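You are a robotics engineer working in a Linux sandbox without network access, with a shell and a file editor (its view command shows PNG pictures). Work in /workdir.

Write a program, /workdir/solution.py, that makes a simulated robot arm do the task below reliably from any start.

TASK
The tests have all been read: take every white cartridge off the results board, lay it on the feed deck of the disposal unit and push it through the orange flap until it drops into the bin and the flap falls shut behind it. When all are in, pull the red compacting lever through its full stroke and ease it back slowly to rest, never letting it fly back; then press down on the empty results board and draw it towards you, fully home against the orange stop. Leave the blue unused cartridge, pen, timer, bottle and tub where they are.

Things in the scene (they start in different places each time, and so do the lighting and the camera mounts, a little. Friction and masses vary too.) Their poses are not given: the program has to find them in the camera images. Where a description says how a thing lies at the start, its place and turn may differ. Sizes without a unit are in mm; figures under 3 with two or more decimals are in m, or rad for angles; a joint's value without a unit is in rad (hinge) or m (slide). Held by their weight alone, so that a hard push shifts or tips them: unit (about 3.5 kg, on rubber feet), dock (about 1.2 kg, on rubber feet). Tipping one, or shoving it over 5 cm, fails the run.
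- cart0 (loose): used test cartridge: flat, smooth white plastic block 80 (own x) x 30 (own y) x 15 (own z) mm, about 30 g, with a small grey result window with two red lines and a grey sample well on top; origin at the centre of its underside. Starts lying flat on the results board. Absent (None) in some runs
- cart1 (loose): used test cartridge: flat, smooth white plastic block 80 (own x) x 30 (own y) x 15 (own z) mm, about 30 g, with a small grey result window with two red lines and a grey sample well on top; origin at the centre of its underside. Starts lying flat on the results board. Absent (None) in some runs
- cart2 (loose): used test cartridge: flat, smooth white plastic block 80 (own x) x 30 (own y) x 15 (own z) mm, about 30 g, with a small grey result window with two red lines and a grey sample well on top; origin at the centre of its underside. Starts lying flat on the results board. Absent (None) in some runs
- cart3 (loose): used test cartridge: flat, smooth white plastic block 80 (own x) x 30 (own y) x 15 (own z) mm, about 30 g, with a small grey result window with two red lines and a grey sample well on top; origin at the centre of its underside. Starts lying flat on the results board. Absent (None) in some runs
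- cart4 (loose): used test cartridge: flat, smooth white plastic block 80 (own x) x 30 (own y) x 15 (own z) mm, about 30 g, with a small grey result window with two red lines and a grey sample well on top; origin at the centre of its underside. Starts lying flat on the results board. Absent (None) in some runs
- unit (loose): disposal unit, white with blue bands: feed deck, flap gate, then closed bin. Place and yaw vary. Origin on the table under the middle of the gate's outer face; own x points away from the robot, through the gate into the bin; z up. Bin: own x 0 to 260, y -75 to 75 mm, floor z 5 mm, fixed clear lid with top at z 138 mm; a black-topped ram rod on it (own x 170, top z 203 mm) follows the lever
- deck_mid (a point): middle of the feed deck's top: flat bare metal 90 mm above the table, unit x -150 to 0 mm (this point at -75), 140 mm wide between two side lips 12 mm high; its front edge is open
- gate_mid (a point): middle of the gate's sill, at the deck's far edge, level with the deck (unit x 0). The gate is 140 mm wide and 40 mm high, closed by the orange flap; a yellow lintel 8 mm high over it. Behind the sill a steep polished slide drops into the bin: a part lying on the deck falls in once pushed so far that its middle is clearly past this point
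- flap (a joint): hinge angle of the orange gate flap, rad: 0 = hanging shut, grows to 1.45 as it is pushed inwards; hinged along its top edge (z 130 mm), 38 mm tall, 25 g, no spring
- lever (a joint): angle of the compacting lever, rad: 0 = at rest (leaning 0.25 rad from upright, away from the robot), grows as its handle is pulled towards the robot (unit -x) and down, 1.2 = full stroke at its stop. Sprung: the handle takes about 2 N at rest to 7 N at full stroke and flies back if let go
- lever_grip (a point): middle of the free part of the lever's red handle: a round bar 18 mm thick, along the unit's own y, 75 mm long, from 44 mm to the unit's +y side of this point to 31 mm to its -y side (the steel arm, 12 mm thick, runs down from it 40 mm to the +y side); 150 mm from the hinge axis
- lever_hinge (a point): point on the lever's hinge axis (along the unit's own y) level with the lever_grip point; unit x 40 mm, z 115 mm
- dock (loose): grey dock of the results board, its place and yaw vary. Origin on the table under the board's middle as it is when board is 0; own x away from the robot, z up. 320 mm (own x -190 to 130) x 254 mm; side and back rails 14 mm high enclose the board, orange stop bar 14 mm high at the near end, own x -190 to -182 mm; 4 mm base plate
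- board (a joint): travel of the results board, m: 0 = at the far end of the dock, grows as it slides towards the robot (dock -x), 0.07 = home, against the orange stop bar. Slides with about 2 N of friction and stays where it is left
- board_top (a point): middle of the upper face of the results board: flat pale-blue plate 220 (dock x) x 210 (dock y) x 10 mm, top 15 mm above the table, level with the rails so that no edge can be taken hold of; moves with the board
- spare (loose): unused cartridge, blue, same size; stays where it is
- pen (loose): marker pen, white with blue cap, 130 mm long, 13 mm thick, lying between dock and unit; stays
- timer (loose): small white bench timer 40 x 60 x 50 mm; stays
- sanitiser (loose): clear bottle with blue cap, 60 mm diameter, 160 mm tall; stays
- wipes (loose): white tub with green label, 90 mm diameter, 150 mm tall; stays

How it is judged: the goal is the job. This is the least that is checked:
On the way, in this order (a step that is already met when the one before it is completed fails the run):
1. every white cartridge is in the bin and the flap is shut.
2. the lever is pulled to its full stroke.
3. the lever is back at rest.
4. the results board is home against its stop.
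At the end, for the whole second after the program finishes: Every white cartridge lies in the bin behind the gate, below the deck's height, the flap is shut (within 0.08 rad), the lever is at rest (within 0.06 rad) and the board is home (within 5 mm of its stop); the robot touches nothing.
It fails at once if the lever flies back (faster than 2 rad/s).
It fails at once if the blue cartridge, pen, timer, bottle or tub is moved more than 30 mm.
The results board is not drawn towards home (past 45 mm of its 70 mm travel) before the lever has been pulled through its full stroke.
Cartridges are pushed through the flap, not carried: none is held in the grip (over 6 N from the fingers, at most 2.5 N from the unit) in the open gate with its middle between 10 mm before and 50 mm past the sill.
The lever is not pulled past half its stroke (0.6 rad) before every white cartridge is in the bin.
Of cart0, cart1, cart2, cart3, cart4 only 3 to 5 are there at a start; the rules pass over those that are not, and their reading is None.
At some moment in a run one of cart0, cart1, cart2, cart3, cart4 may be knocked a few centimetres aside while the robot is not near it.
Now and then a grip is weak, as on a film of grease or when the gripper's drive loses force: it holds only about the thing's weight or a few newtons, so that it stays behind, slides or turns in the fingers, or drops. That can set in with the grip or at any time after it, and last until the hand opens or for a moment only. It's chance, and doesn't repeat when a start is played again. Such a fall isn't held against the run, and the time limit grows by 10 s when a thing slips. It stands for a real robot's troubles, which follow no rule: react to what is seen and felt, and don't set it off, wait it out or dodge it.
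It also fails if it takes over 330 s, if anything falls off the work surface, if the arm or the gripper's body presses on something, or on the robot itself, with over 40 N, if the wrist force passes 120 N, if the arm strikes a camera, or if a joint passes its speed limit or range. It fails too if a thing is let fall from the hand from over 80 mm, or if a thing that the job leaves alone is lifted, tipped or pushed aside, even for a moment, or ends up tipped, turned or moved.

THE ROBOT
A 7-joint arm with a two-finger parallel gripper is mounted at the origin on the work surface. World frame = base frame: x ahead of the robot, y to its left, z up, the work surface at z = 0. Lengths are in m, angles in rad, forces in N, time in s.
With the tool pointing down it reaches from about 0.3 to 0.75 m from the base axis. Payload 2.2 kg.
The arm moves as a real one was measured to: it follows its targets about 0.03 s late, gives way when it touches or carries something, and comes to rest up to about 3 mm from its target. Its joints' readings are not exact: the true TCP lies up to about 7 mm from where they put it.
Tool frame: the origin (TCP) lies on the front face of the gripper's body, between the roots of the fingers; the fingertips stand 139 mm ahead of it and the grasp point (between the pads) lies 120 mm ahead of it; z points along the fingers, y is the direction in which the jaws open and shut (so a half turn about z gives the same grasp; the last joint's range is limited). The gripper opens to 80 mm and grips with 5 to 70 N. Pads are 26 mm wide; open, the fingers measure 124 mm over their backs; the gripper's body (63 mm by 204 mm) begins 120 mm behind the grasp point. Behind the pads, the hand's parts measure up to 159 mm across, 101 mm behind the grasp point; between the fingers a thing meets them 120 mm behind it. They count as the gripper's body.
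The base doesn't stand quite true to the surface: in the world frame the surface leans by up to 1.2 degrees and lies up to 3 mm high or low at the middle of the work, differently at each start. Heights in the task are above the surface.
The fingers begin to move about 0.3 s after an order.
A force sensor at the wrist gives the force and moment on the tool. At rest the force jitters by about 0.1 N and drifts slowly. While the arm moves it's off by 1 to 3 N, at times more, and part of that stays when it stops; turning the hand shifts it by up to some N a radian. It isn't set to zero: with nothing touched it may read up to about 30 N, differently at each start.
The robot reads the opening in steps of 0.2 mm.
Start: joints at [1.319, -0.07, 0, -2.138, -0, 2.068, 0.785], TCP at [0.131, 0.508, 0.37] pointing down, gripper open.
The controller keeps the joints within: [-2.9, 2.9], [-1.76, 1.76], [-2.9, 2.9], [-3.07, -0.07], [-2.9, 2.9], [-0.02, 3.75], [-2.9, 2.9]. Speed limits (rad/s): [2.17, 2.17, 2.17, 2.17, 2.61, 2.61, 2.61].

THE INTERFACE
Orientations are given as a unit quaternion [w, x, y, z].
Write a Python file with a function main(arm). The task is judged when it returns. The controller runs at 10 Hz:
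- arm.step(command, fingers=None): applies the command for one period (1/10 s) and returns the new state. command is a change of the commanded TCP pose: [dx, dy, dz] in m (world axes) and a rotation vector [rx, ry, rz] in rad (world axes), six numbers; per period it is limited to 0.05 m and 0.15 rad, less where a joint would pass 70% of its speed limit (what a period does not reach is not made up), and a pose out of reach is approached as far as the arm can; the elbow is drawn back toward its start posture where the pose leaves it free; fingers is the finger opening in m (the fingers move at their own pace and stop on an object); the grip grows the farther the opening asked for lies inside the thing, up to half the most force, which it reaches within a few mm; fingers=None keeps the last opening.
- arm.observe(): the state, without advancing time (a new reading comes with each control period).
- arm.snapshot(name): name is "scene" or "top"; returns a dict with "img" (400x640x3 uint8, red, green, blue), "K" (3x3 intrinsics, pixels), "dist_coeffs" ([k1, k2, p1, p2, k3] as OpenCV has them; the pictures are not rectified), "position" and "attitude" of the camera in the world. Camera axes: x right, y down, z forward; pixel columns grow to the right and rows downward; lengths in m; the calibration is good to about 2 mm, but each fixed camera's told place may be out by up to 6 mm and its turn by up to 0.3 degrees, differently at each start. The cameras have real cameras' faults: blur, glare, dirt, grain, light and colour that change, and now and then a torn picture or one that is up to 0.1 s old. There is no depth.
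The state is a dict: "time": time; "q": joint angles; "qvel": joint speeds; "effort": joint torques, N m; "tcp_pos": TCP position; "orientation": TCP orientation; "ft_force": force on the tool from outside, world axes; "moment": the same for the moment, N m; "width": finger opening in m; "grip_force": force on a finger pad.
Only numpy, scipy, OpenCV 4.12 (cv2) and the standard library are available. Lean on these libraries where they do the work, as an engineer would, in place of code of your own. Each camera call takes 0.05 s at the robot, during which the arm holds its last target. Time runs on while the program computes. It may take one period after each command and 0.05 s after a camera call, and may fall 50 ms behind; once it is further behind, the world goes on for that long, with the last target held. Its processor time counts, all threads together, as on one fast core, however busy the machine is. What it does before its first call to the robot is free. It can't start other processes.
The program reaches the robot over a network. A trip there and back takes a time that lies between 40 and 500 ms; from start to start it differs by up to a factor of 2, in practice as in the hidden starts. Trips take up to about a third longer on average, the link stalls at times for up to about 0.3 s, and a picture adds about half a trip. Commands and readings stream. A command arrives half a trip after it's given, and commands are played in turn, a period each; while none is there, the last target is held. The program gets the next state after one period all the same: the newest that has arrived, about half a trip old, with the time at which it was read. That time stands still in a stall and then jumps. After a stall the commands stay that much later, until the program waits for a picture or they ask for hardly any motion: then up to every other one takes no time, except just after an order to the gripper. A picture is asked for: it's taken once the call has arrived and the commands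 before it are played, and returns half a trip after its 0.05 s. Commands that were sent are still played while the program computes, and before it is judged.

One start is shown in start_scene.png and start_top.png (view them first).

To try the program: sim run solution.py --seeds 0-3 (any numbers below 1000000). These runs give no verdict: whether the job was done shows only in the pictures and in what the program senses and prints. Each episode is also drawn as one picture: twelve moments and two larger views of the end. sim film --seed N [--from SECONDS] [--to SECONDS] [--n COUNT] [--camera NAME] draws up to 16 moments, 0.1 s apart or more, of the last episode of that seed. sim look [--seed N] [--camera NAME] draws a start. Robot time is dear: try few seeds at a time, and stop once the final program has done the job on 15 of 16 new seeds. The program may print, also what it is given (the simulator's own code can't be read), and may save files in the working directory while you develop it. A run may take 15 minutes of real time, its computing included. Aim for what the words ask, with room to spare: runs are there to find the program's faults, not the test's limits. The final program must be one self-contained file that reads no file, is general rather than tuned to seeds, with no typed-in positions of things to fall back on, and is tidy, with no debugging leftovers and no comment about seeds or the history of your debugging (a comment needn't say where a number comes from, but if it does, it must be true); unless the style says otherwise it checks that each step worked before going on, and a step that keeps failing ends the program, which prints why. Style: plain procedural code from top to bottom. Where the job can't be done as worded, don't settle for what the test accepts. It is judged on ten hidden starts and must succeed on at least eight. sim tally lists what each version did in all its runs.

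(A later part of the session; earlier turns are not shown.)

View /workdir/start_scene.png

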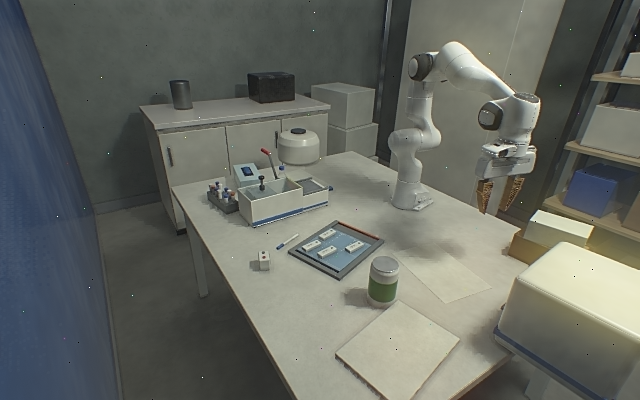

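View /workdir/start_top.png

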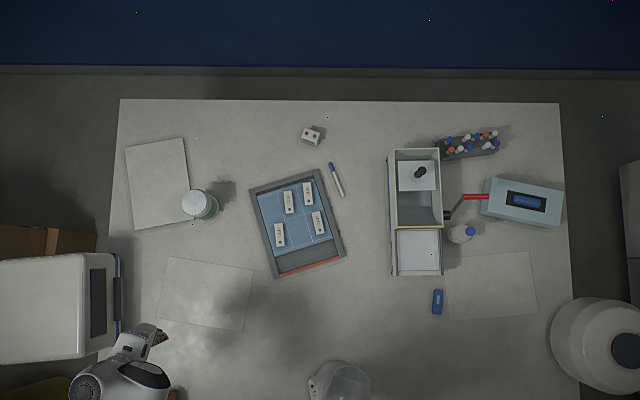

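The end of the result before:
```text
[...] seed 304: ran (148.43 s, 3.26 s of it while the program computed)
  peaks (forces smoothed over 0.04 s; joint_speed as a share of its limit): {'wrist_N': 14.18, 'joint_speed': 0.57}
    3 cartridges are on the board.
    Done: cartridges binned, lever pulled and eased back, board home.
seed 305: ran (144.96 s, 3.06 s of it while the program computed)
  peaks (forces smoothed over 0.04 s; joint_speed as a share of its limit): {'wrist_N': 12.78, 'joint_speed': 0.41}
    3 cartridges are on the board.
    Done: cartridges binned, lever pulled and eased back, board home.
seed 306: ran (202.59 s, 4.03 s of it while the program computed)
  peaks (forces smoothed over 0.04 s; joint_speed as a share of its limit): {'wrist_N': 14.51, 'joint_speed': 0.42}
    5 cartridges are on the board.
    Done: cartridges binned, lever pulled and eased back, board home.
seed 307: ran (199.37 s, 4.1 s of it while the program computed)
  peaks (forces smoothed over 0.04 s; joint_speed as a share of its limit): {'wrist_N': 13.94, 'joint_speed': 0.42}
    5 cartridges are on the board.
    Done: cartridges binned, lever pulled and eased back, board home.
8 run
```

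```bash
cd /workdir; sim run solution.py --seeds 308-315 > f2.txt; grep -v "is in the bin\|printed\|drawn" f2.txt; for s in $(seq 300 315); do sim film --seed $s --n 2 --camera top; done > films.txt; python3 - <<'E'
import cv2,numpy as np
I=[cv2.imread(l.split()[-1]) for l in open('films.txt')]; print(I[0].shape)
E
head -1 films.txt
```

```text
seed 308: ran (199.12 s, 3.85 s of it while the program computed)
  peaks (forces smoothed over 0.04 s; joint_speed as a share of its limit): {'wrist_N': 14.82, 'joint_speed': 0.49}
    5 cartridges are on the board.
    Done: cartridges binned, lever pulled and eased back, board home.
seed 309: ran (129.14 s, 10.15 s of it while the program computed)
  peaks (forces smoothed over 0.04 s; joint_speed as a share of its limit): {'wrist_N': 13.91, 'joint_speed': 0.51}
    3 cartridges are on the board.
    The cartridge slipped on the way to the deck.
    A cartridge is missing; looking again.
    A cartridge is missing; looking again.
    A cartridge is missing; looking again.
    A cartridge is missing; looking again.
    A cartridge is missing; looking again.
    A cartridge is missing; looking again.
    A cartridge is missing; looking again.
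    A cartridge is missing; looking again.
    Stopped: eight tries in a row binned nothing, with 1 cartridge(s) left.
seed 310: ran (150.07 s, 3.29 s of it while the program computed)
  peaks (forces smoothed over 0.04 s; joint_speed as a share of its limit): {'wrist_N': 13.73, 'joint_speed': 0.44}
    3 cartridges are on the board.
    Done: cartridges binned, lever pulled and eased back, board home.
seed 311: ran (147.66 s, 3.38 s of it while the program computed)
  peaks (forces smoothed over 0.04 s; joint_speed as a share of its limit): {'wrist_N': 13.98, 'joint_speed': 0.4}
    3 cartridges are on the board.
    Done: cartridges binned, lever pulled and eased back, board home.
seed 312: ran (254.87 s, 5.66 s of it while the program computed)
  peaks (forces smoothed over 0.04 s; joint_speed as a share of its limit): {'wrist_N': 15.58, 'joint_speed': 0.4}
    5 cartridges are on the board.
    The cartridge slipped on the way to the deck.
    There is no room for the fingers; pushing a cartridge free.
    The grip missed or is weak.
    Done: cartridges binned, lever pulled and eased back, board home.
seed 313: ran (187.21 s, 3.27 s of it while the program computed)
  peaks (forces smoothed over 0.04 s; joint_speed as a share of its limit): {'wrist_N': 15.07, 'joint_speed': 0.5}
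    4 cartridges are on the board.
    The cartridge slipped on the way to the deck.
    Done: cartridges binned, lever pulled and eased back, board home.
seed 314: ran (151.57 s, 3.55 s of it while the program computed)
  peaks (forces smoothed over 0.04 s; joint_speed as a share of its limit): {'wrist_N': 14.85, 'joint_speed': 0.42}
    3 cartridges are on the board.
    Done: cartridges binned, lever pulled and eased back, board home.
seed 315: ran (172.1 s, 2.86 s of it while the program computed)
  peaks (forces smoothed over 0.04 s; joint_speed as a share of its limit): {'wrist_N': 13.8, 'joint_speed': 0.49}
    4 cartridges are on the board.
    Done: cartridges binned, lever pulled and eased back, board home.
8 run
(450, 1200, 3)
picture: /workdir/pics/part_1_300.png
```

```bash
cd /workdir; python3 - <<'E'
import cv2,numpy as np
I=[cv2.imread(l.split()[-1]) for l in open('films.txt')]
T=[]
for n,i in enumerate(I):
    t=cv2.resize(np.hstack([i[120:350,110:520],i[120:350,710:1120]]),None,fx=1.15,fy=1.15); t=cv2.convertScaleAbs(t,alpha=1.2); cv2.putText(t,str(300+n),(5,20),0,.7,(0,0,255),2); T.append(t)
for k in (0,1): cv2.imwrite(f'pics/m{k}.png',np.vstack([np.hstack(T[8*k+j:8*k+j+2]) for j in range(0,8,2)]))
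E
cp $(grep "309 drawn" f2.txt | awk '{print $NF}') pics/z2.png; sim tally | tail -25
```

View /workdir/pics/m0.png

View /workdir/pics/m1.png

View /workdir/pics/z2.png

```text
versions 1-1: 24 runs
version 2, dev.py: 1 runs, on seeds 1; peak wrist force 10 N, highest fall 17 mm, largest shift of a thing to be left alone 0 mm
version 3, dev.py: 3 runs, on seeds 8-9,11; peak wrist force 15 N, highest fall 63 mm, largest shift of a thing to be left alone 0 mm
version 4, dev.py: 4 runs, on seeds 1,4,8,22; peak wrist force 18 N, highest fall 20 mm, largest shift of a thing to be left alone 0 mm
version 5, dev.py: 3 runs, on seeds 2,15,23; peak wrist force 86 N, highest fall 95 mm, largest shift of a thing to be left alone 0 mm
version 6, dev.py: 3 runs, on seeds 2,15,20; peak wrist force 21 N, highest fall 98 mm, largest shift of a thing to be left alone 0 mm
version 7, dev.py: 3 runs, on seeds 8,15,20; peak wrist force 19 N, highest fall 82 mm, largest shift of a thing to be left alone 0 mm
version 8, dev.py: 8 runs, on seeds 100-107; peak wrist force 21 N, highest fall 20 mm, largest shift of a thing to be left alone 0 mm
version 9, dev.py: 3 runs, on seeds 12,101,104; peak wrist force 14 N, highest fall 0 mm, largest shift of a thing to be left alone 0 mm
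version 10, solution.py: 8 runs, on seeds 200-207; peak wrist force 16 N, highest fall 21 mm, largest shift of a thing to be left alone 387 mm
version 11, dev.py: 1 runs, on seeds 202; peak wrist force 12 N, highest fall 20 mm, largest shift of a thing to be left alone 0 mm
version 12, dev.py: 2 runs, on seeds 23,202; peak wrist force 17 N, highest fall 20 mm, largest shift of a thing to be left alone 0 mm
version 13, solution.py as it stands: 16 runs, on seeds 300-315; peak wrist force 16 N, highest fall 20 mm, largest shift of a thing to be left alone 0 mm
```

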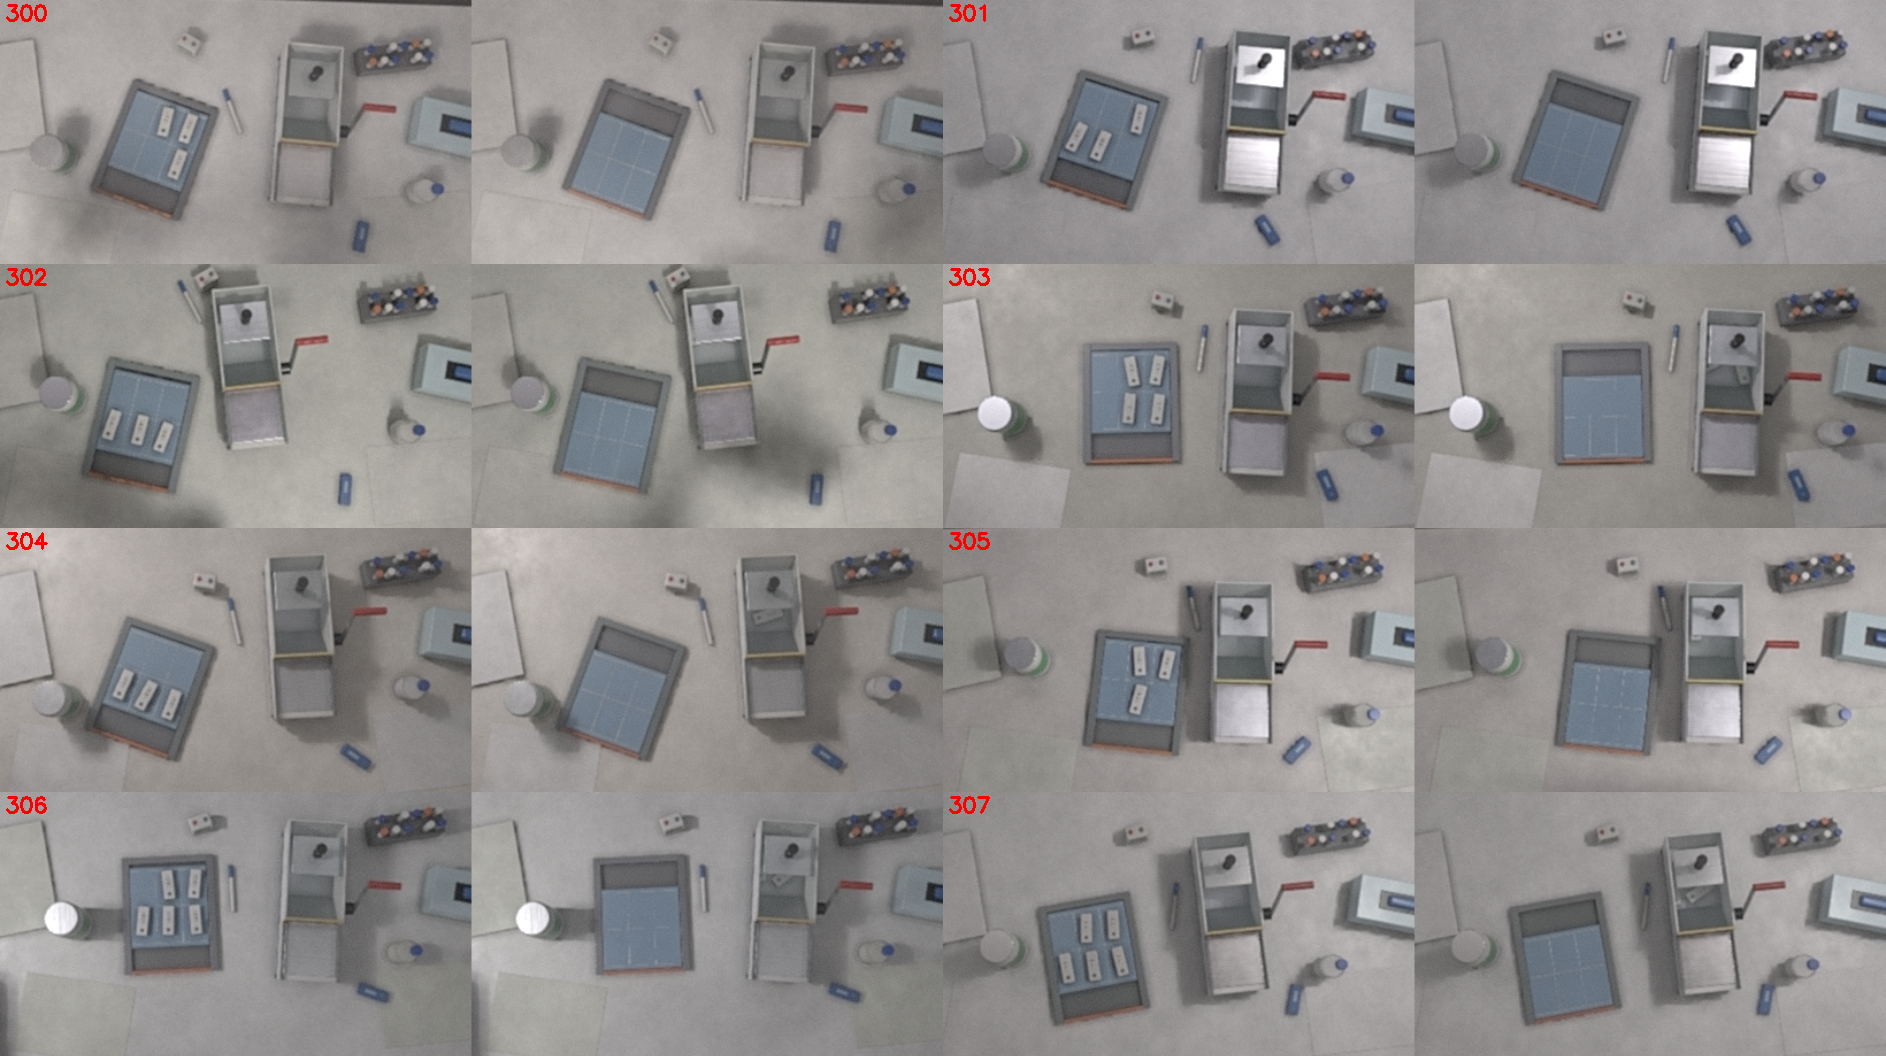

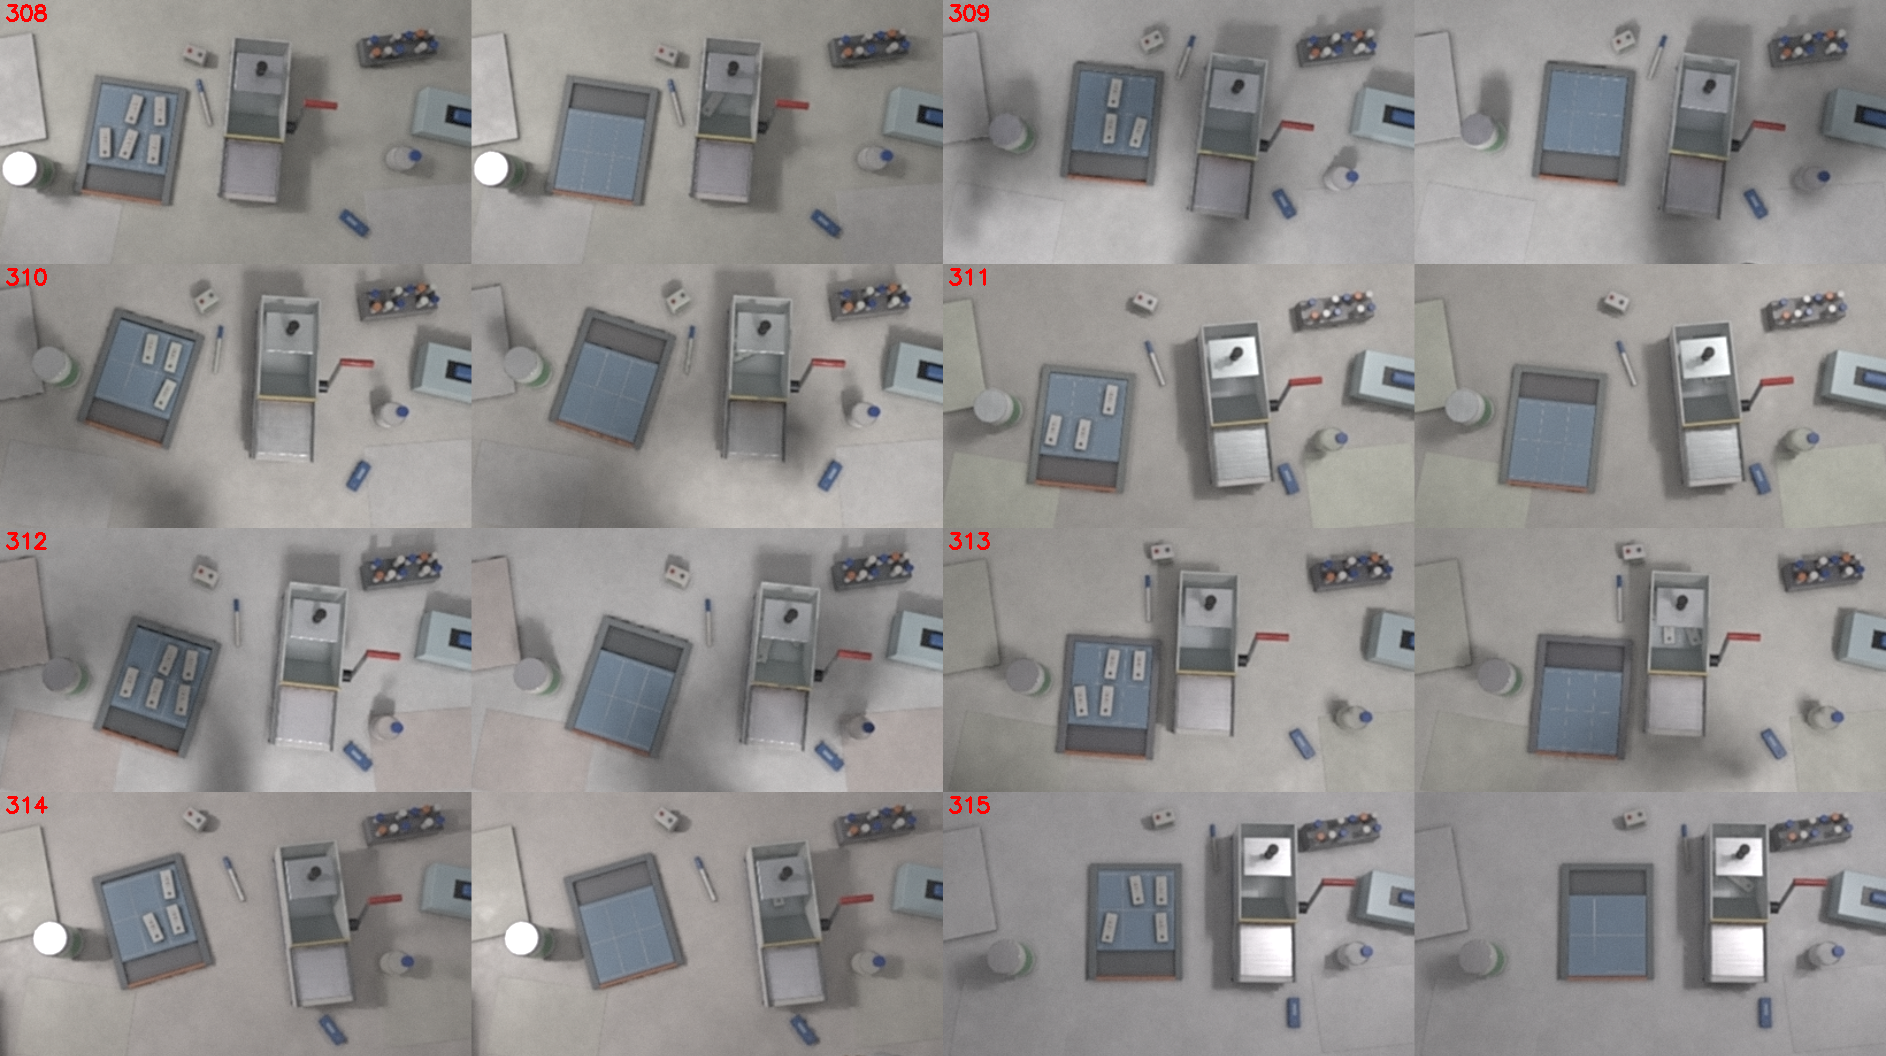

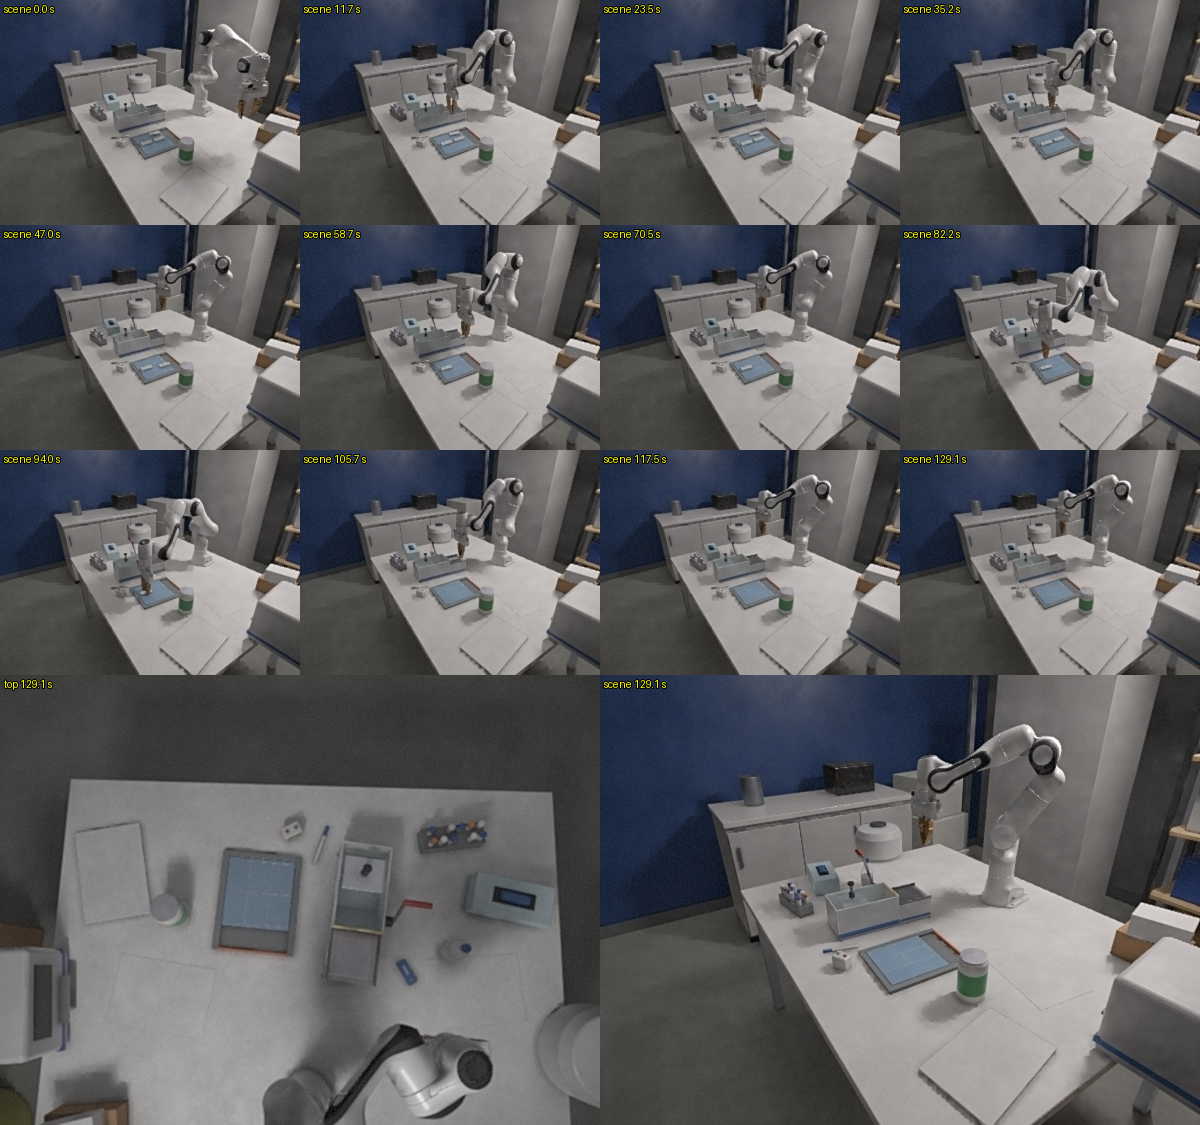

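```bash
cd /workdir; grep -A9 "seed 309: ran" f2.txt; for s in $(seq 200 207); do sim film --seed $s --n 2 --camera top; done > films2.txt; python3 - <<'E'
import cv2,numpy as np
I=[cv2.imread(l.split()[-1]) for l in open('films2.txt')]
T=[]
for n,i in enumerate(I):
    t=np.hstack([i[100:400,80:560],i[100:400,680:1160]]); t=cv2.convertScaleAbs(t,alpha=1.2); cv2.putText(t,str(200+n),(5,20),0,.7,(0,0,255),2); T.append(t)
cv2.imwrite(f'pics/m0.png',np.vstack([np.hstack(T[j:j+2]) for j in range(0,8,2)]))
E
```

View /workdir/pics/m0.png

```text
seed 309: ran (129.14 s, 10.15 s of it while the program computed)
  peaks (forces smoothed over 0.04 s; joint_speed as a share of its limit): {'wrist_N': 13.91, 'joint_speed': 0.51}
  printed:
    3 cartridges are on the board.
    Cartridge 1 is in the bin.
    Cartridge 2 is in the bin.
    The cartridge slipped on the way to the deck.
    Cartridge 3 is in the bin.
    A cartridge is missing; looking again.
    A cartridge is missing; looking again.
```

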